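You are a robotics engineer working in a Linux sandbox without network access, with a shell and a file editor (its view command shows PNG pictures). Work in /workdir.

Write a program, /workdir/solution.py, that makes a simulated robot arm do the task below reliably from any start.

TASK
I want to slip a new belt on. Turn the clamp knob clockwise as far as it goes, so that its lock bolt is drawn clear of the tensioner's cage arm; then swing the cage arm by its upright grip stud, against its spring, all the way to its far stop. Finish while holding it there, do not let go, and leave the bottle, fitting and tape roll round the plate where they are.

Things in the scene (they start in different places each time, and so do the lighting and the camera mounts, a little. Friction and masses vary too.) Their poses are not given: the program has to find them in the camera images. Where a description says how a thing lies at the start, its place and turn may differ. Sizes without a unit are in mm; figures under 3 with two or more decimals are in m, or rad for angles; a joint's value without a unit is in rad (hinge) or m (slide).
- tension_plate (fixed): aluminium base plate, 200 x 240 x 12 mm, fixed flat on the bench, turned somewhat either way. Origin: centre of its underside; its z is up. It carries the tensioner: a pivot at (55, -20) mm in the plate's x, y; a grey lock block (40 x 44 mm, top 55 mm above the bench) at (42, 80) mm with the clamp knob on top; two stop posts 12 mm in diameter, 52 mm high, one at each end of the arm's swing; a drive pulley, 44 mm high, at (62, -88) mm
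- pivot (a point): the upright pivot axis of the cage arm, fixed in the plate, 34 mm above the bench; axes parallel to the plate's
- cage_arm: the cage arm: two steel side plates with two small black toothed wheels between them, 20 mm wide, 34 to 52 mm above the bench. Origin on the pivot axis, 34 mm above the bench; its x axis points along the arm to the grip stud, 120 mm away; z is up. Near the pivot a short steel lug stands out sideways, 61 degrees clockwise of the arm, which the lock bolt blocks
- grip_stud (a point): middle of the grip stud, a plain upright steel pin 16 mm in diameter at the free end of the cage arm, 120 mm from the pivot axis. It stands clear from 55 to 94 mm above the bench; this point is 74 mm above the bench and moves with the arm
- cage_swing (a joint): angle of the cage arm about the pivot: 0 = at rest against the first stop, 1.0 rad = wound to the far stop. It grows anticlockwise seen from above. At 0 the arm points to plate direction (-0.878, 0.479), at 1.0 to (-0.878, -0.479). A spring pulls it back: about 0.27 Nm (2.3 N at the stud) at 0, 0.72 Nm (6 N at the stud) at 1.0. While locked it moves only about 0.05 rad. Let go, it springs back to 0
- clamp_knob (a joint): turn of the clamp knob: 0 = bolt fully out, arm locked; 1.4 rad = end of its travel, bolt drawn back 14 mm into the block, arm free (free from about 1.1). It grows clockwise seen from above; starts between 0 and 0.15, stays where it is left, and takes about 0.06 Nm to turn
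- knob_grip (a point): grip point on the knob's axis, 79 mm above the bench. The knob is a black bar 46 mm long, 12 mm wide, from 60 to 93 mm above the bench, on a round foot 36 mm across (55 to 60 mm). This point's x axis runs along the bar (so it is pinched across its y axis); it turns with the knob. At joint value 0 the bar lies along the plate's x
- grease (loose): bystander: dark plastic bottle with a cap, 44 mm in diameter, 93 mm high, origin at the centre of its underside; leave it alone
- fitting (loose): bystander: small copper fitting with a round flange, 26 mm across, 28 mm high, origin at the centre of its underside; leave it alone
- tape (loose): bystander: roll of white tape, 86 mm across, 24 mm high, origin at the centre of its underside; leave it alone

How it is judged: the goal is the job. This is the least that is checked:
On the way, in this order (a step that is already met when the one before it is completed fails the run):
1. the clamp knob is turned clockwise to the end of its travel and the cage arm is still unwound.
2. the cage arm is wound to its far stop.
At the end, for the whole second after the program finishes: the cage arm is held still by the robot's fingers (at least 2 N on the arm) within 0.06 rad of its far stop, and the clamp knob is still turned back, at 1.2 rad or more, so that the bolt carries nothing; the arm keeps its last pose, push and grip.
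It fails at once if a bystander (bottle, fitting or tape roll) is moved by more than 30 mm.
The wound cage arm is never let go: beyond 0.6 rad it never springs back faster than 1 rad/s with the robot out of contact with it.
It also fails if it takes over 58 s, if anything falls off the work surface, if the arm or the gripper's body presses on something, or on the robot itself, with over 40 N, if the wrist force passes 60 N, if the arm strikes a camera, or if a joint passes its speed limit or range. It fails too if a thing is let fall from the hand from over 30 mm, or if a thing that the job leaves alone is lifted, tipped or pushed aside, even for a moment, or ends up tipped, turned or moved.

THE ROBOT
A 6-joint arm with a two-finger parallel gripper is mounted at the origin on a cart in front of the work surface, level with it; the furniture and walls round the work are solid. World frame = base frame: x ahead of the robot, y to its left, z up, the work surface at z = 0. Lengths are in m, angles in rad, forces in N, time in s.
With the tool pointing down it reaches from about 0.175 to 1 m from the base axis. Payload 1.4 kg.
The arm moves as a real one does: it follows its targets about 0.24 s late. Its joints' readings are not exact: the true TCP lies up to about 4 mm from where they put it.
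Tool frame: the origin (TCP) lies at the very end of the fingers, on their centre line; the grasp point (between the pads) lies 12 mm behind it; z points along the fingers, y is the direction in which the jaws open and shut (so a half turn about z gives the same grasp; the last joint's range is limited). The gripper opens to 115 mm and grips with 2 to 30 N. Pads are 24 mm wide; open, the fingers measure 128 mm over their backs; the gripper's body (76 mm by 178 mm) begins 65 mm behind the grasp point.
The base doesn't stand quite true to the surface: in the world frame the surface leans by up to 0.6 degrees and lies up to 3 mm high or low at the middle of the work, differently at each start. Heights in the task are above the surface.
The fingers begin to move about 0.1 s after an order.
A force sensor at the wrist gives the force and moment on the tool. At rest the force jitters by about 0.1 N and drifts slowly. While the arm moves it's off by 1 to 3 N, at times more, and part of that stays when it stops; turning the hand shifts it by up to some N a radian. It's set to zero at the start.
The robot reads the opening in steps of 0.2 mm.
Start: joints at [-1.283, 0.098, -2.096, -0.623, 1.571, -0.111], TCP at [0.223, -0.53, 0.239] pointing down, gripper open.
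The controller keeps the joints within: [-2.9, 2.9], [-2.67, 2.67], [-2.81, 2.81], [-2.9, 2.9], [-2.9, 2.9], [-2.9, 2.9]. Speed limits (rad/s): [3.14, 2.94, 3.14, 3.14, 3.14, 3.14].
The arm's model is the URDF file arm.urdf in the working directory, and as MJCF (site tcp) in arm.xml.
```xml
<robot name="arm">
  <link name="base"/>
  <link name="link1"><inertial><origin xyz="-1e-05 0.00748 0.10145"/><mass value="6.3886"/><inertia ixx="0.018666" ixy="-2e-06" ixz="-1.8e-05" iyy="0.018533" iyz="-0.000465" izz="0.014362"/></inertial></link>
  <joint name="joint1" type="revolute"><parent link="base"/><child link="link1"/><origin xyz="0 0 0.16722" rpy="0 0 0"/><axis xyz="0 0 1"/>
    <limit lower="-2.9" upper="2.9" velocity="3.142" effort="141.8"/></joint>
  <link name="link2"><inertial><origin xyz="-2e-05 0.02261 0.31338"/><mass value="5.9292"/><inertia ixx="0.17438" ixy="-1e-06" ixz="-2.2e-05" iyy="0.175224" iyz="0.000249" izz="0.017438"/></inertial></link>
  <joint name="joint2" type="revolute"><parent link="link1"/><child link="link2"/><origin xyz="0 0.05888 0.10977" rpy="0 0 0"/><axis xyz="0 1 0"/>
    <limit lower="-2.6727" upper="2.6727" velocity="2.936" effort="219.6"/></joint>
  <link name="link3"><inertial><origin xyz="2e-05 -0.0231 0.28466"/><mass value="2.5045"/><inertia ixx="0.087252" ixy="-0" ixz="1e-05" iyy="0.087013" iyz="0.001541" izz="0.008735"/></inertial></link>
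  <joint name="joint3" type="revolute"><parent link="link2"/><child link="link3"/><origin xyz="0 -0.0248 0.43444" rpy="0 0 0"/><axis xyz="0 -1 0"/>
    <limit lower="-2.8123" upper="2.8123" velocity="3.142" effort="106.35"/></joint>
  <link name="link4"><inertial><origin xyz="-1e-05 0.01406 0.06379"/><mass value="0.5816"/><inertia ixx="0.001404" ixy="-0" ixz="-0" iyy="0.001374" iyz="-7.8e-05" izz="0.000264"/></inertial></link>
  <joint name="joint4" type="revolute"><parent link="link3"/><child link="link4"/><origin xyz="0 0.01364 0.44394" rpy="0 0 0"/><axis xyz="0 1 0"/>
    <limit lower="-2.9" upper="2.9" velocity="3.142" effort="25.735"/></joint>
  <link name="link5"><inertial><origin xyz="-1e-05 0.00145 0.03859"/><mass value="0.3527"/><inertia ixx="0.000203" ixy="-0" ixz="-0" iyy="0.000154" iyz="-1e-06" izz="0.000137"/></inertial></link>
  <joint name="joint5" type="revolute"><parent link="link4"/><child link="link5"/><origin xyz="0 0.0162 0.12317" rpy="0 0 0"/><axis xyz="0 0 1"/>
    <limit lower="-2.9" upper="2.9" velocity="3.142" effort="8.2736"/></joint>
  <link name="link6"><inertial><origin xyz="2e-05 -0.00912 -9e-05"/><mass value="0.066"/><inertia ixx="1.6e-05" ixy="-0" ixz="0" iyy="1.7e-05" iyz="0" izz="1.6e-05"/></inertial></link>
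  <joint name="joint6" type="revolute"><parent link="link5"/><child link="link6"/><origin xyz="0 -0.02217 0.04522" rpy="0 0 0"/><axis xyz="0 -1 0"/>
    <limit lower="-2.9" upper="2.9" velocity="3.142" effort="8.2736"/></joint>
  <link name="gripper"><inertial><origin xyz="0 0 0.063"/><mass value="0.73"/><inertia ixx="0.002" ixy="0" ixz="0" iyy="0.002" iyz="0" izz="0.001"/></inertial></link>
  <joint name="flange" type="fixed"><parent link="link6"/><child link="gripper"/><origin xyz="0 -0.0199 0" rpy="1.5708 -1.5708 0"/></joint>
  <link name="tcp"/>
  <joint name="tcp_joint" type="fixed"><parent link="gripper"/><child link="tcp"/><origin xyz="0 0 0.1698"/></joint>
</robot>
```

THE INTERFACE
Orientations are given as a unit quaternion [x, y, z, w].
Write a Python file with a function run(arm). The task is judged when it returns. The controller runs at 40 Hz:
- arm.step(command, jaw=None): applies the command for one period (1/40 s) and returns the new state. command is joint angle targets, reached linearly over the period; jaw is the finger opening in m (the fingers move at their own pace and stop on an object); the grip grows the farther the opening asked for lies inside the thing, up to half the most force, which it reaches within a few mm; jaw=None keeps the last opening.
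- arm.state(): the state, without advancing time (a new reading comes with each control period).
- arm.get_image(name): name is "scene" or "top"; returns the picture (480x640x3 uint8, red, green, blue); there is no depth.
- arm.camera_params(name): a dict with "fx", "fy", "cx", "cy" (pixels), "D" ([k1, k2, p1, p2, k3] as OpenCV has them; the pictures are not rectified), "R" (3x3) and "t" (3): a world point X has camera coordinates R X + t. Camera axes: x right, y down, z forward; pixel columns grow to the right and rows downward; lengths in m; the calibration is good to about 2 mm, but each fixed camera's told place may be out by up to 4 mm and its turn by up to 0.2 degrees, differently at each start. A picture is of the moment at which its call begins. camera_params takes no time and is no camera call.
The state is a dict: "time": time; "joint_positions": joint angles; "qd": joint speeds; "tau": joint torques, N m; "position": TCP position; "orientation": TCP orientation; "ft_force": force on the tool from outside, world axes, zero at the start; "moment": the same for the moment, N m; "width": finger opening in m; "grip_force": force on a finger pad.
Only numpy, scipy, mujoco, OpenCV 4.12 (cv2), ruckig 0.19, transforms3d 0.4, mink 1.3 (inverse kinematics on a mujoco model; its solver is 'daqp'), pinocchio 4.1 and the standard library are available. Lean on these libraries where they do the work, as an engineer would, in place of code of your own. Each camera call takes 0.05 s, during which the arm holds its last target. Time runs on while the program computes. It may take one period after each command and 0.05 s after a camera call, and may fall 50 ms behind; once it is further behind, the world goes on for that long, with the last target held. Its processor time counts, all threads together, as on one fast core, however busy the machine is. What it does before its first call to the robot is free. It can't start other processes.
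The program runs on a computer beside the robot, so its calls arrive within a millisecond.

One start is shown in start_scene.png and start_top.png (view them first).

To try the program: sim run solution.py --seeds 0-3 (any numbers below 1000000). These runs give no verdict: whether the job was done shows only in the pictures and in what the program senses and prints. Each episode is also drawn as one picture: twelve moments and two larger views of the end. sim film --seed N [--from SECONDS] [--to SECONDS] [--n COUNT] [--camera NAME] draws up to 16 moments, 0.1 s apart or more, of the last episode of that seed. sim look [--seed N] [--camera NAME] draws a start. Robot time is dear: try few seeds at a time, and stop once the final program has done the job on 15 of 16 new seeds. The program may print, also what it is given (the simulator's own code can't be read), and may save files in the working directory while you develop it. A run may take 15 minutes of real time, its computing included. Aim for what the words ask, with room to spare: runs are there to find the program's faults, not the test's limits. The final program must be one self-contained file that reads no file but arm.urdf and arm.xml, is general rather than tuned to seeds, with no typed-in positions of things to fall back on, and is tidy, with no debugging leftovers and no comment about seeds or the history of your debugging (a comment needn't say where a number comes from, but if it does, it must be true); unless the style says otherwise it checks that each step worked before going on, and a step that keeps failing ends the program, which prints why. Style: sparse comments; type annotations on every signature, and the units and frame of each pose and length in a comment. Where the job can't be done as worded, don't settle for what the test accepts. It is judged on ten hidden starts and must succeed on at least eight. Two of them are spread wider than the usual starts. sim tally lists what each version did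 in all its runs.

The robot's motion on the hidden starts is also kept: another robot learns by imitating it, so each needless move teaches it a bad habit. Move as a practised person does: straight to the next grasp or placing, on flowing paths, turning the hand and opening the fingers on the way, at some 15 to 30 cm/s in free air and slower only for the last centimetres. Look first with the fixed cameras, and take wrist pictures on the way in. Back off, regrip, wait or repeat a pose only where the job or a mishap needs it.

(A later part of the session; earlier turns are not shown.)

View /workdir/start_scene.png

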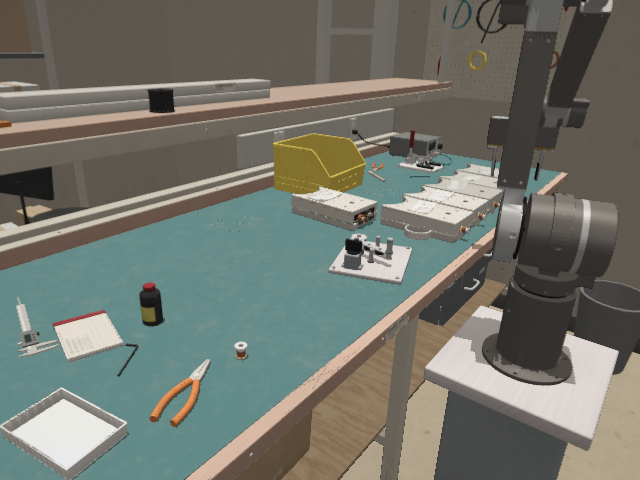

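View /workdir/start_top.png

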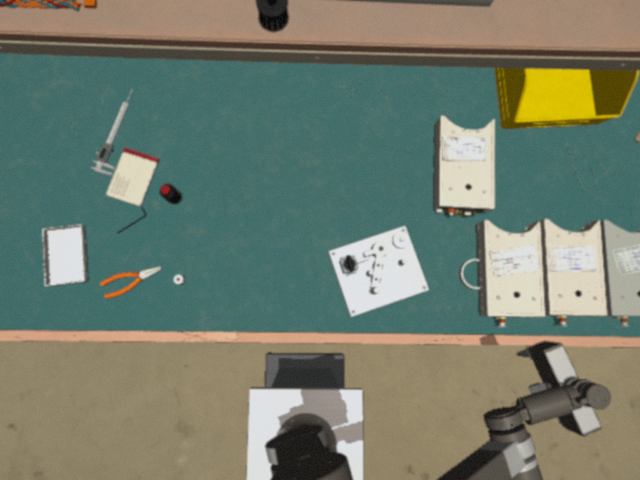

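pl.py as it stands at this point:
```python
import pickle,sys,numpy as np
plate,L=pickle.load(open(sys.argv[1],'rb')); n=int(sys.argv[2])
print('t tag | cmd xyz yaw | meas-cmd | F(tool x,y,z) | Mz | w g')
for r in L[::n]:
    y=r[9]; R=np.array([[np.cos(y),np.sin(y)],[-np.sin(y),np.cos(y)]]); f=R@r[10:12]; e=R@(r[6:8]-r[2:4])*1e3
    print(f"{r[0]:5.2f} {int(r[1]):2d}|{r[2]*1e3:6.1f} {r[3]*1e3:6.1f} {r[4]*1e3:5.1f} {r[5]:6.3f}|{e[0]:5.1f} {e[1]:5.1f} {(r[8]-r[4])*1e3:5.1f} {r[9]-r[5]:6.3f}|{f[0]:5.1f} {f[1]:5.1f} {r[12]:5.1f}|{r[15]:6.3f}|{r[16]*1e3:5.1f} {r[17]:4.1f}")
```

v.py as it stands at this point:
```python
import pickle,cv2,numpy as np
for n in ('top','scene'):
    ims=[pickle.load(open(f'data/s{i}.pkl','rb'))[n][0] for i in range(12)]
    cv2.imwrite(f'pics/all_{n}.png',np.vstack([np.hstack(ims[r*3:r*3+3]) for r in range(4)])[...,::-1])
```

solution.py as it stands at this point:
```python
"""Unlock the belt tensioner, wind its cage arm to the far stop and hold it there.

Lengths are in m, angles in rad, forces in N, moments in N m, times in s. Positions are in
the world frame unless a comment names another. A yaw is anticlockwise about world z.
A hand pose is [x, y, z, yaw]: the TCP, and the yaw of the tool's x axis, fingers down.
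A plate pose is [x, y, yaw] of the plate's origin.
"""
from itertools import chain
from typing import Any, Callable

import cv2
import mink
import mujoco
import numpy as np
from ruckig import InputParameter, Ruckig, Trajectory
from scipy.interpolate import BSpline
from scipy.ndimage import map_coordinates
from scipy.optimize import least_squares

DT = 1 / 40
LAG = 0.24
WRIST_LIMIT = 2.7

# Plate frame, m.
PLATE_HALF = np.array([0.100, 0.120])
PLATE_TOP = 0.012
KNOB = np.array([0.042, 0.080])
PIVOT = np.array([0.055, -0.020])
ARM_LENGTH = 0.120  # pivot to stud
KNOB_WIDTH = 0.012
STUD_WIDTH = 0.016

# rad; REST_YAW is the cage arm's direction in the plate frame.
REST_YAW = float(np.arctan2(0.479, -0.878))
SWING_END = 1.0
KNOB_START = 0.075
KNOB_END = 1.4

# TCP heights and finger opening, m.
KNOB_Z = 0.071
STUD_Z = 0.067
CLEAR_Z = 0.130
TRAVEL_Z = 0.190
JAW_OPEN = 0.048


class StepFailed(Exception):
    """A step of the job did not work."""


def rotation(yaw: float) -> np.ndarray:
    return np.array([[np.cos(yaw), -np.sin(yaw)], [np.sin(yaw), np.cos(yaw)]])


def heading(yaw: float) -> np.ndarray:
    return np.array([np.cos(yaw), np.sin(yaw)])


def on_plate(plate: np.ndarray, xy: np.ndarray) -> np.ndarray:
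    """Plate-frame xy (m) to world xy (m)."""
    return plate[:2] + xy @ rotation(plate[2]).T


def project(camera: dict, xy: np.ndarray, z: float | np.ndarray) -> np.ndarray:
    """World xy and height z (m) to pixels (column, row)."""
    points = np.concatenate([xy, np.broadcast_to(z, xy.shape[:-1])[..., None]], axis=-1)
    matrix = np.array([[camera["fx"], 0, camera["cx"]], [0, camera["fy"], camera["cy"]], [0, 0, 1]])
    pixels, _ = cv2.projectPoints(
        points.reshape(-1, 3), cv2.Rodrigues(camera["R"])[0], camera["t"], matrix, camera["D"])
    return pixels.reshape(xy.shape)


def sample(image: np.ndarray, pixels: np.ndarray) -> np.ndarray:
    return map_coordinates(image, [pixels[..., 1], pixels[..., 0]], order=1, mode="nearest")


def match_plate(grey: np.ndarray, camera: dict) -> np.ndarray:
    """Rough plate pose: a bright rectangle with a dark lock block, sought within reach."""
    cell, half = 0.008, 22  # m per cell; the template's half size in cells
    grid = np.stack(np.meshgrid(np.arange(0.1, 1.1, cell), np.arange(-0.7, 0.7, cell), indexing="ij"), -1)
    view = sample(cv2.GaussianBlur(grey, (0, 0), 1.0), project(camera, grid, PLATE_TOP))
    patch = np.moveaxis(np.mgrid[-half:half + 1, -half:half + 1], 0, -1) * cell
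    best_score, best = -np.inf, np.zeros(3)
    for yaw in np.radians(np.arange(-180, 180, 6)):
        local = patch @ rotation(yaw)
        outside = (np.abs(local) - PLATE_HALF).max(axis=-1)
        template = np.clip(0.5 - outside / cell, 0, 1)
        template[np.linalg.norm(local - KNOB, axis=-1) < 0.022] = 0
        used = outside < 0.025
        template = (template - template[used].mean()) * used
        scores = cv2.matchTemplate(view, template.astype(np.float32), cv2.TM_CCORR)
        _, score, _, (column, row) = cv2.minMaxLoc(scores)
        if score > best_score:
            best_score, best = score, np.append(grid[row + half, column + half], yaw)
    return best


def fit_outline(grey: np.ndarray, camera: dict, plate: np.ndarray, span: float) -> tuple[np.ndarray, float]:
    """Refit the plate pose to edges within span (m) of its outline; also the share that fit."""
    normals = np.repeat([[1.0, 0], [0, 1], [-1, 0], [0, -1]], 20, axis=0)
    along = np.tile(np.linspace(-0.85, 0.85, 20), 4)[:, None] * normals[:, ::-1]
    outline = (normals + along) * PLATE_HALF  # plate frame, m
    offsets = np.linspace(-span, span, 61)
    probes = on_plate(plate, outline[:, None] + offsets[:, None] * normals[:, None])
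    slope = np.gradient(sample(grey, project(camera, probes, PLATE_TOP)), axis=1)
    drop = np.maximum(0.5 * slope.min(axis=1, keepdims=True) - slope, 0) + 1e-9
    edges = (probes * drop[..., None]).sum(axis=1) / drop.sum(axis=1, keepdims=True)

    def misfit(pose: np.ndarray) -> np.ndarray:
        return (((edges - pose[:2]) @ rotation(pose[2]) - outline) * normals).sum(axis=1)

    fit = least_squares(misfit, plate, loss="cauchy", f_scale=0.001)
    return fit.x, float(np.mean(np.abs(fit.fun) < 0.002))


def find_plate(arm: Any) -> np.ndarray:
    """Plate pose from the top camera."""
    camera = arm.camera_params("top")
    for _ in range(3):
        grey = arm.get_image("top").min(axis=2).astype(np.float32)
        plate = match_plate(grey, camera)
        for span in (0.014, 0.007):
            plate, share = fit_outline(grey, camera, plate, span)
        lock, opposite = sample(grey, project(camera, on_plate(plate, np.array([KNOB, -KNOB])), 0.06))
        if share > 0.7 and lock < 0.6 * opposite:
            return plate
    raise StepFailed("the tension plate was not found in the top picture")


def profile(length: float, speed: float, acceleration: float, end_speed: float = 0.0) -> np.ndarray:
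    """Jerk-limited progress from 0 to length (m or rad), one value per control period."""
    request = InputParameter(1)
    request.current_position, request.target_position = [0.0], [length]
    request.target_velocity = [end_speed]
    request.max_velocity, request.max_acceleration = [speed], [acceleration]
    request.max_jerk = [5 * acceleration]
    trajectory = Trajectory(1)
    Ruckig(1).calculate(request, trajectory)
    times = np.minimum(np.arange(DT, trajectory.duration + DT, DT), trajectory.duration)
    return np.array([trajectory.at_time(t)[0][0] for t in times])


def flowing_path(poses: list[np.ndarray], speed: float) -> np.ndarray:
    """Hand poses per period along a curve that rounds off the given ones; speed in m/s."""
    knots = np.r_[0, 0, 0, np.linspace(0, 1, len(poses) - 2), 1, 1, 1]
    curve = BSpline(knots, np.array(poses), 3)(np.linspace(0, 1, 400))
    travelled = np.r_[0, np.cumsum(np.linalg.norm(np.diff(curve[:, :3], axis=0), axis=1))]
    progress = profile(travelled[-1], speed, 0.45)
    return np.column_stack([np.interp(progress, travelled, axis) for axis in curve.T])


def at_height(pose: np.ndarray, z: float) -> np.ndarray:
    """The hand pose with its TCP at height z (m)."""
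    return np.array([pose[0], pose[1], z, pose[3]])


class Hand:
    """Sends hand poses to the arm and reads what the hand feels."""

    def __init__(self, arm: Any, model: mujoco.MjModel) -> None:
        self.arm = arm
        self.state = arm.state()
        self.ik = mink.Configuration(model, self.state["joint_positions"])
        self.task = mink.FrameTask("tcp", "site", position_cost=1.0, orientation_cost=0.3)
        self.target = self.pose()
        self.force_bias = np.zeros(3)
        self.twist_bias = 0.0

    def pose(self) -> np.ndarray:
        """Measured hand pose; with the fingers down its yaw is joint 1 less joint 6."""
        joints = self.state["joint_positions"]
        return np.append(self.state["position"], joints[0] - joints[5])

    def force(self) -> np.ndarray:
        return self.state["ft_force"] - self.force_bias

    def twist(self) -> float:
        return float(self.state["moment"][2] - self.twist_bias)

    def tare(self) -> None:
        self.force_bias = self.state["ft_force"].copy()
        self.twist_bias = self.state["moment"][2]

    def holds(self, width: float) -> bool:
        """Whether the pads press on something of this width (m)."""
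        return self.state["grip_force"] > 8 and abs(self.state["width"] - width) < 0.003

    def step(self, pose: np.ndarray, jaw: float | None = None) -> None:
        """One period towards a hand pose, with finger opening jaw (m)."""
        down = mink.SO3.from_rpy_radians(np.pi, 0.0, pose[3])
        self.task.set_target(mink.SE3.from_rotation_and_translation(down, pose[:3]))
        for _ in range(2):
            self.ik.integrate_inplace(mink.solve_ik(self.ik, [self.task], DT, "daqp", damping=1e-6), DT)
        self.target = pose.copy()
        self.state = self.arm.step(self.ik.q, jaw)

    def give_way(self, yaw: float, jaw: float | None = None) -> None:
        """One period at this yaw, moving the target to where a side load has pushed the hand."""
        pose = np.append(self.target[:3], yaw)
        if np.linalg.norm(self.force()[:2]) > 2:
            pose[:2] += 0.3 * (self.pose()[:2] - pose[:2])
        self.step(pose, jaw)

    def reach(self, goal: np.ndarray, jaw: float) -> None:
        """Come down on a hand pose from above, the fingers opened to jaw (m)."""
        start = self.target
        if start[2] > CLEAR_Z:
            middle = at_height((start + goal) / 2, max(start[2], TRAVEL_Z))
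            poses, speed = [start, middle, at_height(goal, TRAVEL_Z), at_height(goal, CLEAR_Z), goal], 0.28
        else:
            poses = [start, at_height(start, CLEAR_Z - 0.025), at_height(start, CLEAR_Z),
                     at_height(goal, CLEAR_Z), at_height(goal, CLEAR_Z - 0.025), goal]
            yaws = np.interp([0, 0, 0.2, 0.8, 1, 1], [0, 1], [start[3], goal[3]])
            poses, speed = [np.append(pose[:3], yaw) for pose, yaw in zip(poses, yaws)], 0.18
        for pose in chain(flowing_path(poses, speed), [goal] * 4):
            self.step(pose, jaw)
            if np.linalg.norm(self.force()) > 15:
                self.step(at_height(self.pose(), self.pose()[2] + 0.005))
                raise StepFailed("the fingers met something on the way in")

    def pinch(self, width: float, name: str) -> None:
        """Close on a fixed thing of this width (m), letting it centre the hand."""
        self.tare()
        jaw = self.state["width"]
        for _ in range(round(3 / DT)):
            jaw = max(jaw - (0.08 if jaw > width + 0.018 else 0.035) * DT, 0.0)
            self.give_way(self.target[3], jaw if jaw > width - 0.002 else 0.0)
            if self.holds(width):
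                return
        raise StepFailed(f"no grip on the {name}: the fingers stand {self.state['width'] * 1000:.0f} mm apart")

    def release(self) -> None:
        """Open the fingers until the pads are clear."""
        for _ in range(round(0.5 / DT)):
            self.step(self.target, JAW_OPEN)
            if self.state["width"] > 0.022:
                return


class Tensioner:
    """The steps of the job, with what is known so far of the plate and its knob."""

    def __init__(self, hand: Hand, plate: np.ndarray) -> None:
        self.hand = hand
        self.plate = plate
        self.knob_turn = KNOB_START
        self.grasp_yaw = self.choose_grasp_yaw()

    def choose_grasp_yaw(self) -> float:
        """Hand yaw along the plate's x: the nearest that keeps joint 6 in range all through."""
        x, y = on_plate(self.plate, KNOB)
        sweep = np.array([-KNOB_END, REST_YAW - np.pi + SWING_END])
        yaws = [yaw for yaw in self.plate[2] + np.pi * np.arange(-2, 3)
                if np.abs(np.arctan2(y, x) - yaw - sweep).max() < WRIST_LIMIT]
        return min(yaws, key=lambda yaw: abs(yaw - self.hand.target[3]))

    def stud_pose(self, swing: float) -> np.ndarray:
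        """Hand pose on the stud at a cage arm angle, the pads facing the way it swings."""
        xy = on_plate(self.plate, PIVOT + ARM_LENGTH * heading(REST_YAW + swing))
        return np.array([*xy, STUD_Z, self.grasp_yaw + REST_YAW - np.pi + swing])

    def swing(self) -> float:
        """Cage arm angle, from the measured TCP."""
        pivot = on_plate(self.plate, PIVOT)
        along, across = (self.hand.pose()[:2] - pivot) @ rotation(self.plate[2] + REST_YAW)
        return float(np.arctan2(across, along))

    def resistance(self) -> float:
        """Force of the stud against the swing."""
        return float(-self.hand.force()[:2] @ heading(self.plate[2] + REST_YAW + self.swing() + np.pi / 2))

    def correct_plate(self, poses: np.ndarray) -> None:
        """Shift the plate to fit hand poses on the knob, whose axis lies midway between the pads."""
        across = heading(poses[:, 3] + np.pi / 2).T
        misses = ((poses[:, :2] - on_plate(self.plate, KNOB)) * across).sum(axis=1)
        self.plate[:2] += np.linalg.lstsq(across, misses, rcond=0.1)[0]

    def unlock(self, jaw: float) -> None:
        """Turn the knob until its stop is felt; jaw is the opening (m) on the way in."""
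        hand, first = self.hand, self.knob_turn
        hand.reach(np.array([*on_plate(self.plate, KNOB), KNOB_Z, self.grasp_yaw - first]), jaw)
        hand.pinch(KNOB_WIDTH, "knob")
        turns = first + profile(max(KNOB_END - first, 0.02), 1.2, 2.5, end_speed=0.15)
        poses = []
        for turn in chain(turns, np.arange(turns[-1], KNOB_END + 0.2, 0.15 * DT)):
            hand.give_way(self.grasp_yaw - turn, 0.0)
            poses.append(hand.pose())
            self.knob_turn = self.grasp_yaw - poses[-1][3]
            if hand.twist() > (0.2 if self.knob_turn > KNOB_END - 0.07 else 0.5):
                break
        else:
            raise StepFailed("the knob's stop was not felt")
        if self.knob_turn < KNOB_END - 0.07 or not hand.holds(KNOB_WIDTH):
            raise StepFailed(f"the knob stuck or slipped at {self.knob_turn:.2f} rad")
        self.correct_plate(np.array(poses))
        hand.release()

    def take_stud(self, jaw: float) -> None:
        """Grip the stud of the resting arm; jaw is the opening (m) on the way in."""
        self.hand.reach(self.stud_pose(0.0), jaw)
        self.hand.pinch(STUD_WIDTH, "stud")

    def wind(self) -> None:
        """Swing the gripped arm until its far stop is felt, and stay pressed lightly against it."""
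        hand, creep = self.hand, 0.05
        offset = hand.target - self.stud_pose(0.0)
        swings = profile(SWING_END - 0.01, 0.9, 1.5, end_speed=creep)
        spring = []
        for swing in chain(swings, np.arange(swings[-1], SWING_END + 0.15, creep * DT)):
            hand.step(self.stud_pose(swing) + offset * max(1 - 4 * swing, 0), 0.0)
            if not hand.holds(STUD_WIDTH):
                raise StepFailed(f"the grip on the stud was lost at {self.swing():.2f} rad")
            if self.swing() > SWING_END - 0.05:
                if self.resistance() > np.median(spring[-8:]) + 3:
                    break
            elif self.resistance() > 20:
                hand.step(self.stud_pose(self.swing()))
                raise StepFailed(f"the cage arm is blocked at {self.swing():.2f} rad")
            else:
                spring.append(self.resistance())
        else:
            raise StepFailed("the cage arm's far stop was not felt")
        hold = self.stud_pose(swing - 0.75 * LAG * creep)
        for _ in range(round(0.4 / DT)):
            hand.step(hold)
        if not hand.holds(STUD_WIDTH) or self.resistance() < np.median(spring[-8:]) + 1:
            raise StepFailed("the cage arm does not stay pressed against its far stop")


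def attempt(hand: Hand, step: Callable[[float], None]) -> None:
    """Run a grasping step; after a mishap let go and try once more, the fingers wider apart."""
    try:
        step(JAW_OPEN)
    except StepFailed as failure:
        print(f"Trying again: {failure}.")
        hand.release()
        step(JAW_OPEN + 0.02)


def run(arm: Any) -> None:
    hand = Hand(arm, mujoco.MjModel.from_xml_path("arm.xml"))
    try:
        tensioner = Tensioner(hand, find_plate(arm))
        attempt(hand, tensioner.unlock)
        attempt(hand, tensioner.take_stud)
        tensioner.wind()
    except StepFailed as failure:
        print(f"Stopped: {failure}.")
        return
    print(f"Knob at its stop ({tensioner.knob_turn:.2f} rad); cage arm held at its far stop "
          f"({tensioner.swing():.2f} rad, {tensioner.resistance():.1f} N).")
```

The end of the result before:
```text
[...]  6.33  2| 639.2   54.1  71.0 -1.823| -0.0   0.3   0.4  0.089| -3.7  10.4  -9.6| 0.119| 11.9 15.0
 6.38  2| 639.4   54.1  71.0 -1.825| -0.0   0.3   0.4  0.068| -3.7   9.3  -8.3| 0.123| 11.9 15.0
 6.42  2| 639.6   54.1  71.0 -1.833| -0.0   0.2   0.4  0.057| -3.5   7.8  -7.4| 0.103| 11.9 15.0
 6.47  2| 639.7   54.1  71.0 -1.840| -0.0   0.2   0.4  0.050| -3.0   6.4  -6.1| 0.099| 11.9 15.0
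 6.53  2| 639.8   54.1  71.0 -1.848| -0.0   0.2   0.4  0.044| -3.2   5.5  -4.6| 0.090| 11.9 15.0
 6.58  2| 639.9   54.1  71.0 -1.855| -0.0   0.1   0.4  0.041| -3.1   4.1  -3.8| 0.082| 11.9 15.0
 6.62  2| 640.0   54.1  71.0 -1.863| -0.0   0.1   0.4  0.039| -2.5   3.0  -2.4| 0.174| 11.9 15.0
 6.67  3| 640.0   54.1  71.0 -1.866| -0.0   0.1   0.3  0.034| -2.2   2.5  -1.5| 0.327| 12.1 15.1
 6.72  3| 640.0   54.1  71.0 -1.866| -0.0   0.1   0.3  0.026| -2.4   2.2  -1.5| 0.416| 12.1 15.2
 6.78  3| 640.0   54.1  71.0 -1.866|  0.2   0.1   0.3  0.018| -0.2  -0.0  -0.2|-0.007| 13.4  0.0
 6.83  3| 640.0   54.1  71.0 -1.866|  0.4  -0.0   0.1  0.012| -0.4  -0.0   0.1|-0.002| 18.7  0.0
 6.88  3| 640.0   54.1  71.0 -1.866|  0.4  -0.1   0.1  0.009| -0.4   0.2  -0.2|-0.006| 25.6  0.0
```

```bash
cd /workdir; python - <<'E'
s=open('solution.py').read()
def rep(a,b):
    global s
    assert s.count(a)==1,a
    s=s.replace(a,b)
rep('''        """One period at this yaw, moving the target to where a side load has pushed the hand."""
        pose = np.append(self.target[:3], yaw)
        if np.linalg.norm(self.force()[:2]) > 2:
            pose[:2] += 0.3 * (self.pose()[:2] - pose[:2])
''','''        """One period at this yaw, yielding to a side load."""
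        pose = np.append(self.target[:3], yaw)
        load = self.force()[:2]
        if np.linalg.norm(load) > 2:
            # Tying the target to the measured TCP damps the force loop against the arm's lag.
            pose[:2] += COMPLIANCE * load * DT + 0.3 * (self.pose()[:2] - pose[:2])
''')
rep("WRIST_LIMIT = 2.7\n","WRIST_LIMIT = 2.7\nCOMPLIANCE = 0.0013  # m/s per N\n")
rep('''            if hand.twist() > (0.2 if self.knob_turn > KNOB_END - 0.07 else 0.5):
                break
''','''            if not hand.holds(KNOB_WIDTH):
                raise StepFailed(f"the knob stuck or slipped at {self.knob_turn:.2f} rad")
            if self.knob_turn > KNOB_END - 0.06 and hand.twist() > 0.22:
                break
''')
rep('''        if self.knob_turn < KNOB_END - 0.07 or not hand.holds(KNOB_WIDTH):
            raise StepFailed(f"the knob stuck or slipped at {self.knob_turn:.2f} rad")
        self.correct''','''        self.correct''')
rep("profile(max(KNOB_END - first, 0.02),","profile(max(KNOB_END + 0.015 - first, 0.02),")
rep("profile(SWING_END - 0.01,","profile(SWING_END + 0.01,")
open('solution.py','w').write(s)
E
cat solution.py tail.py > dbg.py; sim run dbg.py --seeds 1-5 | grep -v drawn
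```

```text
seed 1: ran (14.6 s)
  peaks (forces smoothed over 0.04 s; joint_speed as a share of its limit): {'wrist_N': 22.85, 'joint_speed': 0.51}
  printed:
    plate [0.481 0.09  0.843] corr mm [ 4.1 -2.5]
    Knob at its stop (1.40 rad); cage arm held at its far stop (1.01 rad, 11.0 N).
    0: 3.85s 3N | 1: 0.80s 22N | 2: 1.98s 23N | 3: 0.23s 6N | 0: 1.77s 3N | 1: 0.85s 3N | 4: 2.77s 16N | 5: 1.00s 16N
    data/l4808.pkl
seed 2: ran (14.75 s)
  peaks (forces smoothed over 0.04 s; joint_speed as a share of its limit): {'wrist_N': 15.33, 'joint_speed': 0.45}
  printed:
    plate [ 0.524  0.041 -0.004] corr mm [-1.4 -0.3]
    Knob at its stop (1.40 rad); cage arm held at its far stop (1.01 rad, 10.2 N).
    0: 3.85s 2N | 1: 0.88s 5N | 2: 1.98s 14N | 3: 0.23s 10N | 0: 1.77s 2N | 1: 0.85s 0N | 4: 2.85s 16N | 5: 1.00s 11N
    data/l5242.pkl
seed 3: ran (14.47 s)
  peaks (forces smoothed over 0.04 s; joint_speed as a share of its limit): {'wrist_N': 16.29, 'joint_speed': 0.45}
  printed:
    plate [ 0.619 -0.119 -0.118] corr mm [1.9 4.6]
    Knob at its stop (1.41 rad); cage arm held at its far stop (1.01 rad, 10.4 N).
    0: 3.58s 2N | 1: 0.90s 11N | 2: 1.98s 6N | 3: 0.23s 5N | 0: 1.77s 2N | 1: 0.85s 1N | 4: 2.83s 17N | 5: 1.00s 13N
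    data/l6191.pkl
seed 4: ran (14.72 s)
  peaks (forces smoothed over 0.04 s; joint_speed as a share of its limit): {'wrist_N': 20.93, 'joint_speed': 0.41}
  printed:
    plate [ 0.561 -0.008 -0.425] corr mm [6.6 1.4]
    Knob at its stop (1.40 rad); cage arm held at its far stop (1.01 rad, 10.1 N).
    0: 3.75s 2N | 1: 0.90s 22N | 2: 1.95s 11N | 3: 0.23s 2N | 0: 1.77s 2N | 1: 0.85s 2N | 4: 2.92s 20N | 5: 1.00s 11N
    data/l5608.pkl
seed 5: ran (15.07 s)
  peaks (forces smoothed over 0.04 s; joint_speed as a share of its limit): {'wrist_N': 22.27, 'joint_speed': 0.39}
  printed:
    plate [ 0.501  0.148 -0.38 ] corr mm [2.  2.1]
    Knob at its stop (1.41 rad); cage arm held at its far stop (1.01 rad, 8.2 N).
    0: 4.12s 2N | 1: 0.88s 25N | 2: 1.98s 17N | 3: 0.23s 1N | 0: 1.77s 2N | 1: 0.85s 1N | 4: 2.90s 19N | 5: 1.00s 19N
    data/l5006.pkl
5 run
```

```bash
cd /workdir; python pl.py data/l5006.pkl 3 | sed -n '62,92p;130,172p'
cat > tv2.py <<'E'
import pickle,numpy as np,cv2,solution as S,vis
class A:
    def __init__(s,i,c): s.i,s.c=i,c
    def get_image(s,n): return s.i
    def camera_params(s,n): return s.c
D=[pickle.load(open(f'data/s{i}.pkl','rb'))['top'] for i in range(12)]
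img,cam=D[0]; g=img.min(axis=2).astype(np.float32); p=S.find_plate(A(img,cam))
for e in ([1,0],[0,1],[-1,0],[0,-1]):
    e=np.array(e); print(e,S.sample(g,S.project(cam,S.on_plate(p,e*S.PLATE_HALF+np.linspace(-.008,.008,9)[:,None]*e),.012)).round())
print('start_top',S.find_plate(A(cv2.imread('start_top.png')[...,::-1],cam)))
# paste the plate at wider places and turns
rng=np.random.default_rng(0); errs=[]
for t in range(240):
    img,cam=D[t%12]; p=S.find_plate(A(img,cam))
    q=np.array([rng.uniform(.41,.72),rng.uniform(-.24,.28),rng.uniform(-1.6,1.6)])
    c=np.array([[1,1],[1,-1],[-1,-1],[-1,1]])*S.PLATE_HALF
    px=lambda p,c:S.project(cam,S.on_plate(p,c),.012).astype(np.float32)
    H=cv2.getPerspectiveTransform(px(p,c),px(q,c))
    m=np.zeros((480,640),np.uint8); cv2.fillPoly(m,[(px(p,c*1.1)).round().astype(np.int32)],255)
    bg=cv2.inpaint(img,m,3,cv2.INPAINT_TELEA)
    m[:]=0; cv2.fillPoly(m,[(px(p,c*1.02)).round().astype(np.int32)],255)
    w=cv2.warpPerspective(m,H,(640,480))[...,None]/255
    im=(cv2.warpPerspective(img,H,(640,480))*w+bg*(1-w)).astype(np.uint8)
    try: r=S.find_plate(A(im,cam)); errs.append(np.abs(r-q))
    except S.StepFailed: print('fail',t,q)
print(np.max(errs,0))
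E
python tv2.py
```

```bash
cd /workdir; cat solution.py tail.py > dbg2.py; cat >> dbg2.py <<'E'
_fp=find_plate
def find_plate(arm):
    p=_fp(arm)
    off={5757:[.009,0],4808:[.003,.007],5242:[0,.024]}[int(p[0]*1e4)]
    p[:2]+=rotation(p[2])@off; return p
E
sim run dbg2.py --seeds 0-2 | grep -v drawn
```

```text
 4.58  1| 569.3  207.2  71.0 -0.455|  0.1   0.1   0.8  0.000|  0.2  -0.1   0.3| 0.003| 28.9  0.0
 4.65  1| 569.3  207.2  71.0 -0.455|  0.0   0.1   0.5  0.000|  0.3  -0.1   0.1|-0.009| 26.0  0.0
 4.72  1| 569.3  207.2  71.0 -0.455|  0.0   0.1   0.3  0.000|  0.3  -0.3   0.2|-0.003| 23.4  0.0
 4.80  1| 569.3  207.2  71.0 -0.455| -0.0   0.1   0.2  0.000|  0.2  -0.2   0.0|-0.004| 20.7  0.0
 4.88  1| 569.3  207.2  71.0 -0.455| -0.0   0.3   0.3  0.000|  0.7   3.5  -2.0| 0.033| 18.1  1.7
 4.95  1| 569.9  208.1  71.0 -0.455| -0.1   0.2   0.4  0.000|  5.4  11.5 -10.9| 0.074| 15.6  5.5
 5.03  1| 570.7  209.0  71.0 -0.455| -0.3  -0.2   0.5  0.001|  7.3  16.0 -14.9| 0.044| 13.0  7.7
 5.10  2| 571.5  210.0  71.0 -0.455| -0.4  -0.8   0.4  0.001|  1.7   8.1  -6.0| 0.058| 12.1 14.8
 5.17  2| 571.2  210.0  71.0 -0.459| -0.1  -0.6   0.3  0.005| -1.6   1.9   1.1| 0.066| 12.1 14.8
 5.25  2| 570.9  209.9  71.0 -0.471|  0.1  -0.3   0.3  0.016| -2.6  -0.0   2.6| 0.059| 12.1 14.9
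 5.33  2| 570.7  209.7  71.0 -0.497|  0.2  -0.1   0.3  0.037| -2.6  -0.9   3.1| 0.049| 12.1 14.9
 5.40  2| 570.6  209.7  71.0 -0.537|  0.3   0.0   0.3  0.067| -2.5  -0.9   2.7| 0.058| 12.1 14.9
 5.47  2| 570.6  209.7  71.0 -0.591|  0.3   0.1   0.3  0.101| -2.1  -1.1   2.5| 0.050| 12.1 14.9
 5.55  2| 570.6  209.7  71.0 -0.659|  0.3   0.1   0.3  0.140| -1.7  -0.8   2.4| 0.065| 12.1 14.9
 5.62  2| 570.6  209.7  71.0 -0.739|  0.2   0.1   0.3  0.178| -1.9  -0.6   2.0| 0.069| 12.1 14.9
 5.70  2| 570.6  209.7  71.0 -0.827|  0.2   0.1   0.3  0.211| -1.1  -0.0   2.0| 0.053| 12.1 14.9
 5.78  2| 570.7  209.8  71.0 -0.917|  0.2  -0.0   0.3  0.235| -1.5   0.8   1.7| 0.071| 12.1 14.9
 5.85  2| 570.7  209.8  71.0 -1.007|  0.2   0.0   0.3  0.251| -0.7   0.3   2.7| 0.062| 12.1 14.9
 5.92  2| 570.7  209.8  71.0 -1.097|  0.2   0.1   0.3  0.260| -1.5  -0.7   1.7| 0.075| 12.1 14.9
 6.00  2| 570.8  209.9  71.0 -1.187|  0.2   0.1   0.3  0.266| -1.1  -0.3   1.6| 0.067| 12.1 14.9
 6.08  2| 570.8  209.9  71.0 -1.277|  0.2   0.2   0.3  0.269| -0.9  -0.2   1.7| 0.064| 12.1 14.9
 6.15  2| 570.9  210.0  71.0 -1.367|  0.2   0.1   0.3  0.271| -1.6   0.4   0.7| 0.075| 12.1 14.9
 6.22  2| 570.9  210.0  71.0 -1.456|  0.2   0.1   0.3  0.271| -1.4  -0.1   0.6| 0.070| 12.1 14.9
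 6.30  2| 571.0  210.0  71.0 -1.541|  0.2   0.2   0.3  0.266| -1.3  -0.9   0.6| 0.064| 12.1 14.9
 6.38  2| 571.0  210.0  71.0 -1.616|  0.2   0.2   0.3  0.253| -1.1  -0.1   1.0| 0.060| 11.9 14.9
 6.45  2| 571.0  210.0  71.0 -1.677|  0.2   0.3   0.3  0.229| -0.7  -0.3   0.4| 0.064| 11.9 14.9
 6.53  2| 571.0  210.0  71.0 -1.723|  0.1   0.3   0.3  0.198| -0.2   0.1   0.1| 0.048| 11.9 14.9
 6.60  2| 571.0  210.0  71.0 -1.756|  0.1   0.4   0.3  0.162| -0.8  -0.3   0.5| 0.061| 11.9 15.0
 6.67  2| 571.0  210.0  71.0 -1.777|  0.1   0.4   0.3  0.126| -0.5   0.5   1.1| 0.050| 11.9 15.0
 6.75  2| 571.0  210.0  71.0 -1.791|  0.1   0.4   0.3  0.093|  0.3   0.2   0.8| 0.046| 11.9 15.0
 6.83  2| 571.0  210.0  71.0 -1.795|  0.1   0.4   0.3  0.063| -0.3   0.1   0.1| 0.043| 11.9 15.0
 9.68  1| 469.8  204.1  67.0 -0.879|  0.0   0.1   0.2 -0.000|  0.2   0.1   0.4|-0.005| 22.1  0.0
 9.75  1| 469.8  204.1  67.0 -0.879|  0.0   0.1   0.1 -0.000|  0.3   0.0   0.2|-0.007| 19.4  0.0
 9.82  1| 469.8  204.1  67.0 -0.879|  0.0   0.0   0.1 -0.000|  0.1   0.1   0.3|-0.012| 16.8  0.0
 9.90  4| 469.8  204.0  67.0 -0.879|  0.0   0.0   0.1 -0.000|  0.2  -0.6   0.9|-0.008| 15.7 15.0
 9.97  4| 469.7  204.0  67.0 -0.878|  0.0   0.2   0.1 -0.001|  0.3  -0.5   0.7|-0.016| 15.7 15.0
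10.05  4| 469.2  203.5  67.0 -0.873|  0.0   0.8   0.1 -0.006|  0.4  -0.5   0.8|-0.036| 15.7 15.0
10.12  4| 468.0  202.6  67.0 -0.860| -0.0   2.3   0.1 -0.017|  1.1   0.1   0.6|-0.054| 15.7 15.0
10.20  4| 466.1  200.9  67.0 -0.839| -0.1   4.7   0.1 -0.033|  2.5   1.9   0.4|-0.102| 15.7 15.0
10.28  4| 463.5  198.5  67.0 -0.809| -0.2   7.5  -0.0 -0.053|  2.5   1.1   2.0|-0.173| 15.7 15.0
10.35  4| 460.3  195.3  67.0 -0.771| -0.3  10.3  -0.0 -0.075|  1.5   1.3   2.9|-0.165| 15.7 15.0
10.43  4| 456.5  191.2  67.0 -0.725| -0.6  12.9  -0.0 -0.099|  1.5   2.1   1.7|-0.137| 15.7 15.0
10.50  4| 452.3  186.1  67.0 -0.670| -0.9  15.7  -0.0 -0.123|  1.4   2.2   1.4|-0.127| 15.7 15.0
10.57  4| 447.8  180.2  67.0 -0.608| -1.2  18.5  -0.1 -0.147|  1.6   1.9   0.9|-0.143| 15.7 15.0
10.65  4| 443.5  173.5  67.0 -0.542| -1.6  20.9  -0.1 -0.167|  0.6   2.5   0.6|-0.148| 15.7 15.0
10.72  4| 439.6  166.4  67.0 -0.474| -1.8  22.6  -0.1 -0.181|  1.2   2.9   1.0|-0.166| 15.7 15.0
10.80  4| 436.1  159.1  67.0 -0.407| -2.0  23.6  -0.2 -0.190|  1.3   3.2   0.3|-0.150| 15.7 15.0
10.88  4| 433.2  151.6  67.0 -0.339| -2.1  24.2  -0.2 -0.196|  1.1   2.2  -0.1|-0.156| 15.7 15.0
10.95  4| 430.7  143.8  67.0 -0.272| -2.2  24.5  -0.3 -0.199|  1.0   3.3  -0.5|-0.162| 15.7 15.0
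11.03  4| 428.8  136.0  67.0 -0.204| -2.2  24.7  -0.3 -0.201|  1.1   3.5   0.1|-0.156| 15.7 15.0
11.10  4| 427.5  128.2  67.0 -0.138| -2.1  24.6  -0.4 -0.200|  2.0   3.6  -2.2|-0.177| 15.7 15.0
11.18  4| 426.7  120.8  67.0 -0.077| -2.0  24.1  -0.4 -0.195|  2.7   3.7  -3.3|-0.189| 15.7 15.0
11.25  4| 426.4  114.4  67.0 -0.023| -1.7  22.7  -0.5 -0.184|  3.3   4.0  -4.1|-0.194| 15.7 15.0
11.32  4| 426.4  108.9  67.0  0.023| -1.4  20.8  -0.5 -0.168|  4.9   3.3  -5.4|-0.191| 15.7 15.0
11.40  4| 426.5  104.4  67.0  0.060| -1.0  18.4  -0.5 -0.148|  5.7   3.7  -7.6|-0.200| 15.7 15.0
11.47  4| 426.8  101.0  67.0  0.089| -0.7  15.8  -0.6 -0.126|  6.6   3.8  -8.3|-0.204| 15.7 15.0
11.55  4| 427.0   98.6  67.0  0.109| -0.4  13.0  -0.6 -0.102|  8.3   3.6  -9.3|-0.196| 15.7 15.0
11.62  4| 427.2   97.1  67.0  0.121| -0.1  10.2  -0.6 -0.078| 10.2   3.9 -10.6|-0.208| 15.7 15.0
11.70  4| 427.3   96.4  67.0  0.128|  0.0   7.7  -0.6 -0.056| 10.4   4.2 -11.3|-0.180| 15.7 15.0
11.78  4| 427.4   96.0  67.0  0.131|  0.1   5.6  -0.6 -0.038| 10.8   3.6 -12.9|-0.171| 15.7 15.0
11.85  4| 427.4   95.7  67.0  0.133|  0.1   4.3  -0.6 -0.025| 11.5   3.9 -12.6|-0.176| 15.7 15.0
11.93  4| 427.5   95.2  67.0  0.137|  0.2   3.6  -0.6 -0.019| 12.1   4.0 -13.4|-0.196| 15.7 15.0
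12.00  4| 427.5   94.8  67.0  0.141|  0.1   3.4  -0.6 -0.015| 11.9   4.2 -12.9|-0.193| 15.7 15.0
12.07  4| 427.6   94.3  67.0  0.145|  0.1   3.2  -0.6 -0.013| 12.1   4.5 -13.6|-0.176| 15.7 15.0
12.15  4| 427.6   93.9  67.0  0.148|  0.1   3.1  -0.6 -0.011| 12.1   4.0 -13.0|-0.186| 15.7 15.0
12.22  4| 427.7   93.4  67.0  0.152|  0.1   3.0  -0.6 -0.011| 12.4   4.2 -13.1|-0.206| 15.7 15.0
12.30  4| 427.8   93.0  67.0  0.156|  0.1   3.2  -0.6 -0.010| 11.3   5.4 -12.6|-0.178| 15.7 15.0
12.38  4| 427.9   92.6  67.0  0.160|  0.1   3.5  -0.6 -0.010| 11.1   6.9 -12.3|-0.191| 15.7 15.0
12.45  4| 427.7   93.6  67.0  0.151|  0.1   2.3  -0.6  0.003| 12.0   7.9 -12.8|-0.225| 15.7 15.0
12.53  4| 427.7   93.6  67.0  0.151|  0.1   2.3  -0.6  0.003| 12.0   8.1 -12.9|-0.230| 15.7 15.0
12.60  4| 427.7   93.6  67.0  0.151|  0.1   2.3  -0.6  0.003| 12.0   8.1 -12.9|-0.229| 15.7 15.0
12.68  4| 427.7   93.6  67.0  0.151|  0.1   2.3  -0.6  0.003| 12.0   8.2 -12.9|-0.231| 15.7 15.0
12.75  4| 427.7   93.6  67.0  0.151|  0.1   2.3  -0.6  0.003| 11.9   8.1 -12.9|-0.236| 15.7 15.0
12.82  5| 427.7   93.6  67.0  0.151|  0.1   2.3  -0.6  0.003| 11.9   8.1 -12.9|-0.218| 15.7 15.0
[1 0] [228. 227. 217. 197. 166. 127.  96.  80.  75.]
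[0 1] [240. 235. 224. 207. 166. 127.  93.  82.  77.]
[-1  0] [236. 236. 231. 220. 188. 151. 113.  84.  79.]
[ 0 -1] [233. 232. 226. 212. 182. 145. 104.  84.  76.]
start_top [ 0.48247671 -0.16500722  0.3308079 ]
fail 0 [ 0.60745812 -0.09971091 -1.46888472]
fail 1 [0.41512357 0.18290052 1.32081785]
fail 3 [ 0.69987245  0.18424385 -1.5912368 ]
fail 12 [0.56060896 0.22253367 1.38893925]
fail 37 [ 0.41879326  0.13399428 -1.54882647]
fail 48 [ 0.5360182   0.23317866 -1.46218596]
fail 60 [ 0.67681744 -0.1114837  -1.14801102]
fail 84 [ 0.7181483   0.16621906 -0.04628756]
fail 96 [ 0.58691228 -0.19120052 -0.34758264]
fail 97 [ 0.43285971  0.00760682 -0.22867325]
fail 108 [ 0.62580788 -0.06944921 -1.0386888 ]
fail 120 [ 0.66475552  0.06419099 -0.07491705]
fail 132 [ 0.64194953 -0.19492571 -0.23726003]
fail 156 [ 0.56685152  0.18406541 -0.90538502]
fail 157 [ 0.43329114  0.0465434  -0.98618513]
fail 180 [ 0.67921366 -0.07567741  0.02580543]
fail 192 [ 0.69733003 -0.02306881 -0.36523219]
fail 204 [ 0.4468792  -0.01798205  0.39557518]
fail 216 [ 0.50802878 -0.04411285 -0.01856254]
fail 228 [ 0.45625515 -0.19452854  0.758936  ]
[0.00082063 0.00123388 0.01187622]
```

```text
seed 0: ran (14.2 s)
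  peaks (forces smoothed over 0.04 s; joint_speed as a share of its limit): {'wrist_N': 31.96, 'joint_speed': 0.44}
  printed:
    plate [ 0.585 -0.089 -0.131] corr mm [-9.7  1.7]
    Knob at its stop (1.34 rad); cage arm held at its far stop (1.01 rad, 8.9 N).
    0: 3.58s 2N | 1: 0.88s 3N | 2: 1.75s 32N | 3: 0.20s 22N | 0: 1.77s 2N | 1: 0.85s 6N | 4: 2.83s 18N | 5: 1.00s 11N
    data/l5846.pkl
seed 1: ran (14.6 s)
  peaks (forces smoothed over 0.04 s; joint_speed as a share of its limit): {'wrist_N': 22.47, 'joint_speed': 0.52}
  printed:
    plate [0.478 0.097 0.843] corr mm [ 7.4 -9.3]
    Knob at its stop (1.40 rad); cage arm held at its far stop (1.01 rad, 11.0 N).
    0: 3.88s 3N | 1: 0.80s 22N | 2: 1.98s 23N | 3: 0.23s 19N | 0: 1.77s 3N | 1: 0.85s 3N | 4: 2.75s 16N | 5: 1.00s 16N
    data/l4776.pkl
seed 2: stopped at 3.73 s: the force at the wrist passed 60 N (3.73 s)
  peaks (forces smoothed over 0.04 s; joint_speed as a share of its limit): {'wrist_N': 70.15, 'joint_speed': 0.2}
  printed:
    Trying again: the fingers met something on the way in.
3 run
```

```bash
cd /workdir; python - <<'E'
s=open('solution.py').read()
def rep(a,b):
    global s
    assert s.count(a)==1,a
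    s=s.replace(a,b)
rep('''    def misfit(pose: np.ndarray) -> np.ndarray:
        return (((edges - pose[:2]) @ rotation(pose[2]) - outline) * normals).sum(axis=1)

    fit = least_squares(misfit, plate, loss="cauchy", f_scale=0.001)
    return fit.x, float(np.mean(np.abs(fit.fun) < 0.002))
''','''    def misfit(guess: np.ndarray) -> np.ndarray:
        """Edge misses (m) for a plate pose followed by the margin (m) that glare adds all round."""
        return (((edges - guess[:2]) @ rotation(guess[2]) - outline) * normals).sum(axis=1) - guess[3]

    fit = least_squares(misfit, np.append(plate, 0.0), loss="cauchy", f_scale=0.001)
    return fit.x[:3], float(np.mean(np.abs(fit.fun + fit.x[3]) < 0.0035))
''')
rep("share > 0.7","share > 0.6")
rep('''def profile(length: float, speed: float, acceleration: float, end_speed: float = 0.0) -> np.ndarray:''',
'''def profile(length: float, speed: float, acceleration: float,
            start_speed: float = 0.0, end_speed: float = 0.0) -> np.ndarray:''')
rep("    request.target_velocity = [end_speed]\n","    request.current_velocity, request.target_velocity = [start_speed], [end_speed]\n")
rep('''    times = np.minimum(np.arange(DT, trajectory.duration + DT, DT), trajectory.duration)
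''','''    times = np.linspace(0, trajectory.duration, int(np.ceil(trajectory.duration / DT)) + 1)[1:]
''')
rep('''    progress = profile(travelled[-1], speed, 0.45)
''','''    free = travelled[-1] - SLOW_LENGTH
    progress = np.r_[profile(free, speed, 0.45, end_speed=SLOW_SPEED),
                     free + profile(SLOW_LENGTH, SLOW_SPEED, 0.45, start_speed=SLOW_SPEED)]
''')
rep("COMPLIANCE = 0.0013  # m/s per N\n","COMPLIANCE = 0.0013  # m/s per N\nSLOW_LENGTH = 0.035  # m at the end of a reach\nSLOW_SPEED = 0.06  # m/s over that length\n")
rep('''            if np.linalg.norm(self.force()) > 15:
                self.step(at_height(self.pose(), self.pose()[2] + 0.005))
''','''            if pose[2] < self.pose()[2] and self.force()[2] > 8:
                self.step(at_height(self.pose(), self.pose()[2] + 0.005))
''')
rep("KNOB_END - 0.06 and","KNOB_END - 0.01 and")
rep('''    def stud_pose(self, swing: float) -> np.ndarray:
        """Hand pose on the stud at a cage arm angle, the pads facing the way it swings."""
        xy = on_plate(self.plate, PIVOT + ARM_LENGTH * heading(REST_YAW + swing))
''','''    def stud_pose(self, swing: float) -> np.ndarray:
        """Hand pose on the stud at a cage arm angle, the pads facing the way it swings."""
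        xy = on_plate(self.plate, PIVOT + self.radius * heading(REST_YAW + swing))
''')
rep('''        self.knob_turn = KNOB_START
''','''        self.knob_turn = KNOB_START
        self.radius = ARM_LENGTH  # pivot to TCP target, m
''')
rep('''            hand.step(self.stud_pose(swing) + offset''','''            pull = hand.force()[:2] @ heading(self.plate[2] + REST_YAW + self.swing())
            self.radius += 0.12 * COMPLIANCE * pull * DT
            hand.step(self.stud_pose(swing) + offset''')
rep("[goal] * 4","[goal] * 2")
open('solution.py','w').write(s)
E
python tv2.py | tail -n +5
tail -n 5 dbg2.py > inj.py; cat solution.py tail.py inj.py > dbg2.py; sed -i 's/off={5757:\[.009,0\],4808:\[.003,.007\],5242:\[0,.024\]}\[int(p\[0\]\*1e4)\]/off={57:[.009,0],48:[.003,-.003],52:[0,.024]}[int(p[0]*1e2)]/' dbg2.py; sim run dbg2.py --seeds 0-2 | grep -v drawn
```

```text
start_top [ 0.48196184 -0.16360428  0.32913553]
fail 1 [0.41512357 0.18290052 1.32081785]
fail 3 [ 0.69987245  0.18424385 -1.5912368 ]
fail 37 [ 0.41879326  0.13399428 -1.54882647]
fail 97 [ 0.43285971  0.00760682 -0.22867325]
fail 157 [ 0.43329114  0.0465434  -0.98618513]
[0.00057305 0.00039484 0.00290403]
seed 0: ran (15.32 s)
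  peaks (forces smoothed over 0.04 s; joint_speed as a share of its limit): {'wrist_N': 29.86, 'joint_speed': 0.41}
  printed:
    plate [ 0.584 -0.09  -0.132] corr mm [-9.6  2.5]
    Knob at its stop (1.41 rad); cage arm held at its far stop (1.01 rad, 8.7 N).
    0: 4.00s 2N | 1: 0.88s 4N | 2: 2.00s 31N | 3: 0.20s 10N | 0: 2.12s 2N | 1: 0.85s 4N | 4: 2.92s 12N | 5: 1.00s 10N
    data/l5840.pkl
seed 1: ran (15.47 s)
  peaks (forces smoothed over 0.04 s; joint_speed as a share of its limit): {'wrist_N': 16.64, 'joint_speed': 0.48}
  printed:
    plate [0.485 0.09  0.842] corr mm [-0.1 -2.7]
    Knob at its stop (1.41 rad); cage arm held at its far stop (1.01 rad, 11.1 N).
    0: 4.30s 3N | 1: 0.90s 20N | 2: 2.00s 16N | 3: 0.23s 12N | 0: 2.12s 2N | 1: 0.85s 3N | 4: 2.73s 14N | 5: 1.00s 14N
    data/l4851.pkl
seed 2: stopped at 4.11 s: the force at the wrist passed 60 N (4.11 s)
  peaks (forces smoothed over 0.04 s; joint_speed as a share of its limit): {'wrist_N': 60.47, 'joint_speed': 0.2}
  printed:
    Trying again: the fingers met something on the way in.
3 run
```

```bash
cd /workdir; sed -i "s/except S.StepFailed: print('fail',t,q)/except S.StepFailed:\n        g=im.min(axis=2).astype(np.float32); m=S.match_plate(g,cam); r,sh=S.fit_outline(g,cam,m,.014); r,sh=S.fit_outline(g,cam,r,.007); print('fail',t,q,m,r,sh)/" tv2.py; python tv2.py | tail -n +6
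```

```text
fail 1 [0.41512357 0.18290052 1.32081785] [ 0.796      -0.468       1.57079633] [ 0.79378345 -0.46745121  1.54242288] 0.7875
fail 3 [ 0.69987245  0.18424385 -1.5912368 ] [ 0.7         0.188      -1.57079633] [ 0.7001074   0.18421697 -1.59064045] 1.0
fail 37 [ 0.41879326  0.13399428 -1.54882647] [ 0.796      -0.468       1.57079633] [ 0.79378345 -0.46745121  1.54242288] 0.7875
fail 97 [ 0.43285971  0.00760682 -0.22867325] [ 0.796      -0.468       1.57079633] [ 0.79378345 -0.46745121  1.54242288] 0.7875
fail 157 [ 0.43329114  0.0465434  -0.98618513] [ 0.796      -0.468       1.57079633] [ 0.79378345 -0.46745121  1.54242288] 0.7875
[0.00057305 0.00039484 0.00290403]
```

```bash
cd /workdir; python - <<'E'
s=open('solution.py').read()
def rep(a,b):
    global s
    assert s.count(a)==1,a
    s=s.replace(a,b)
rep('''    patch = np.moveaxis''','''    view = np.minimum(view, np.percentile(view, 85))  # so that shape counts, not glare
    patch = np.moveaxis''')
rep('''        lock, opposite = sample(grey, project(camera, on_plate(plate, np.array([KNOB, -KNOB])), 0.06))
''','''        lock, opposite = sample(grey, project(camera, on_plate(plate, np.array([KNOB, -KNOB])), KNOB_Z))
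''')
rep("self.pose()[2] + 0.005","self.pose()[2] + 0.02")
open('solution.py','w').write(s)
E
cat > tv3.py <<'E'
src=open('tv2.py').read()
import solution as S, numpy as np, inspect,re
code=inspect.getsource(S.match_plate)
code=code.replace("        if score > best_score","        ALL.append((score,*grid[row+half,column+half],yaw))\n        if score > best_score").replace("    best_score, best = -np.inf","    ALL=[]\n    best_score, best = -np.inf").replace("    return best","    A=np.array(ALL); M.append(FAR(view,grid,patch,cell,half,best)/best_score); F.append(A[np.cos(A[:,3]-best[2])<.5,0].max()/best_score)\n    return best")
import cv2
def FAR(view,grid,patch,cell,half,best):
    b=-1e9
    far=np.linalg.norm(grid[half:-half,half:-half]-best[:2],axis=-1)>.1
    for yaw in np.radians(np.arange(-180,180,6)):
        local=patch@S.rotation(yaw); o=(np.abs(local)-S.PLATE_HALF).max(-1); t=np.clip(.5-o/cell,0,1); t[np.linalg.norm(local-S.KNOB,axis=-1)<.022]=0; u=o<.025; t=(t-t[u].mean())*u
        b=max(b,cv2.matchTemplate(view,t.astype(np.float32),cv2.TM_CCORR)[far].max())
    return b
import sys
S.FAR=FAR; S.M=[]; S.F=[]; exec(code.replace("85))",sys.argv[1]+"))"),S.__dict__)
exec(src); print('far',np.percentile(S.M,[50,95,100]),'flip',np.percentile(S.F,[50,95,100]))
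E
for p in 80 85 92; do (OMP_NUM_THREADS=1 python tv3.py $p | tail -n +6 > o$p.txt &) ; done; sleep 100; tail o8?.txt o92.txt
```

```text
==> o80.txt <==

==> o85.txt <==
fail 1 [0.41512357 0.18290052 1.32081785] [ 0.796      -0.468      -1.57079633] [ 0.79378345 -0.46745121 -1.59916979] 0.7875
fail 3 [ 0.69987245  0.18424385 -1.5912368 ] [ 0.7         0.18       -1.57079633] [ 0.70010757  0.18421767 -1.59063675] 1.0

==> o92.txt <==
fail 1 [0.41512357 0.18290052 1.32081785] [ 0.796      -0.468       1.57079633] [ 0.79378345 -0.46745121  1.54242288] 0.7875
fail 3 [ 0.69987245  0.18424385 -1.5912368 ] [ 0.7         0.188      -1.57079633] [ 0.7001074   0.18421697 -1.59064045] 1.0
fail 37 [ 0.41879326  0.13399428 -1.54882647] [ 0.796      -0.468       1.57079633] [ 0.79378345 -0.46745121  1.54242288] 0.7875
fail 50 [ 0.41308591 -0.050176   -1.34838388] [ 0.804      -0.46        1.57079633] [ 0.80076575 -0.45183318  1.53648497] 0.7375
fail 74 [ 0.4328045  -0.20343035  1.18033374] [ 0.804      -0.46        1.57079633] [ 0.80076575 -0.45183318  1.53648497] 0.7375
fail 218 [ 0.67396063  0.22230407 -1.35833909] [ 0.676       0.22       -1.36135682] [ 0.67428495  0.22225926 -1.35659482] 1.0
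[0.00042078 0.00039484 0.00290403]
far [0.85772449 0.94523833 0.99575037] flip [0.89733148 0.94523831 0.99925805]
Traceback (most recent call last):
  File "/workdir/tv3.py", line 15, in <module>
    exec(src); print('far',np.percentile(S.M,[50,95,100]),'flip',np.percentile(S.F,[50,95,100]))
    ~~~~^^^^^
  File "<string>", line 14, in <module>
  File "/workdir/solution.py", line 132, in find_plate
    raise StepFailed("the tension plate was not found in the top picture")
solution.StepFailed: the tension plate was not found in the top picture
Traceback (most recent call last):
  File "/workdir/tv3.py", line 15, in <module>
    exec(src); print('far',np.percentile(S.M,[50,95,100]),'flip',np.percentile(S.F,[50,95,100]))
    ~~~~^^^^^
  File "<string>", line 14, in <module>
  File "/workdir/solution.py", line 132, in find_plate
    raise StepFailed("the tension plate was not found in the top picture")
solution.StepFailed: the tension plate was not found in the top picture
```

```bash
cd /workdir; python - <<'E'
s=open('solution.py').read()
a=s.index("def match_plate"); b=s.index("def fit_outline")
s=s[:a]+'''def plate_candidates(grey: np.ndarray, camera: dict) -> list[np.ndarray]:
    """Rough plate poses, up to a half turn: the best bright rectangles of its size within reach."""
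    cell, half = 0.008, 22  # m per cell; the template's half size in cells
    grid = np.stack(np.meshgrid(np.arange(0.1, 1.1, cell), np.arange(-0.7, 0.7, cell), indexing="ij"), -1)
    view = sample(cv2.GaussianBlur(grey, (0, 0), 1.0), project(camera, grid, PLATE_TOP))
    patch = np.moveaxis(np.mgrid[-half:half + 1, -half:half + 1], 0, -1) * cell
    yaws = np.radians(np.arange(-90, 90, 5))
    scores = []
    for yaw in yaws:
        outside = (np.abs(patch @ rotation(yaw)) - PLATE_HALF).max(axis=-1)
        rim = np.abs(outside) < 0.016
        template = np.clip(-2 * outside / cell, -1, 1)
        template = (template - template[rim].mean()) * rim
        scores.append(cv2.matchTemplate(view, template.astype(np.float32), cv2.TM_CCORR))
    scores, centres = np.array(scores), grid[half:-half, half:-half]
    candidates = []
    for _ in range(3):
        turn, row, column = np.unravel_index(scores.argmax(), scores.shape)
        candidates.append(np.append(centres[row, column], yaws[turn]))
        scores[:, np.linalg.norm(centres - centres[row, column], axis=-1) < 0.08] = -np.inf
    return candidates


'''+s[b:]
a=s.index("        plate = match_plate"); b=s.index('    raise StepFailed("the tension')
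s=s[:a]+'''        found = []
        for plate in plate_candidates(grey, camera):
            for span in (0.014, 0.007):
                plate, share = fit_outline(grey, camera, plate, span)
            # The black knob tells the plate from other bright things, and which way round it lies.
            shades = sample(grey, project(camera, on_plate(plate, np.array([KNOB, -KNOB])), KNOB_Z))
            if share > 0.6 and shades.min() < 0.6 * shades.max():
                found.append((share, plate + [0, 0, np.pi * shades.argmin()]))
        if found:
            return max(found, key=lambda entry: entry[0])[1]
'''+s[b:]
open('solution.py','w').write(s)
t=open('tv2.py').read()
t=t.replace("m=S.match_plate(g,cam)","m=S.plate_candidates(g,cam)[0]").replace("errs.append(np.abs(r-q))","r[2]=(r[2]+np.pi)%(2*np.pi)-np.pi; errs.append(np.abs(r-q))")
t+='''
import time
for img,cam in D:
    g=img.min(axis=2).astype(np.float32); t=time.process_time(); S.find_plate(A(img,cam)); t=time.process_time()-t
    print(round(t,3),[S.fit_outline(g,cam,S.fit_outline(g,cam,c,.014)[0],.007)[1] for c in S.plate_candidates(g,cam)])
'''
open('tv2.py','w').write(t)
E
OMP_NUM_THREADS=1 python tv2.py | tail -n +5
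```

```text
start_top [ 0.4819631  -0.16360255  0.32908965]
fail 218 [ 0.67396063  0.22230407 -1.35833909] [ 0.676       0.22       -1.30899694] [ 0.67429512  0.22225982 -1.35653539] 1.0
[9.17401803e-02 1.91507043e-03 3.14154785e+00]
0.047 [1.0, 0.1625, 0.7875]
0.046 [1.0, 0.65, 0.75]
0.048 [1.0, 0.675, 0.7625]
0.049 [1.0, 0.65, 0.75]
0.047 [1.0, 0.7625, 0.75]
0.047 [1.0, 0.8125, 0.7625]
0.05 [1.0, 0.775, 0.725]
0.054 [1.0, 0.5125, 0.6875]
0.048 [1.0, 0.7875, 0.75]
0.047 [1.0, 0.75, 0.6625]
0.044 [1.0, 0.75, 0.625]
0.044 [1.0, 0.1625, 0.7]
```

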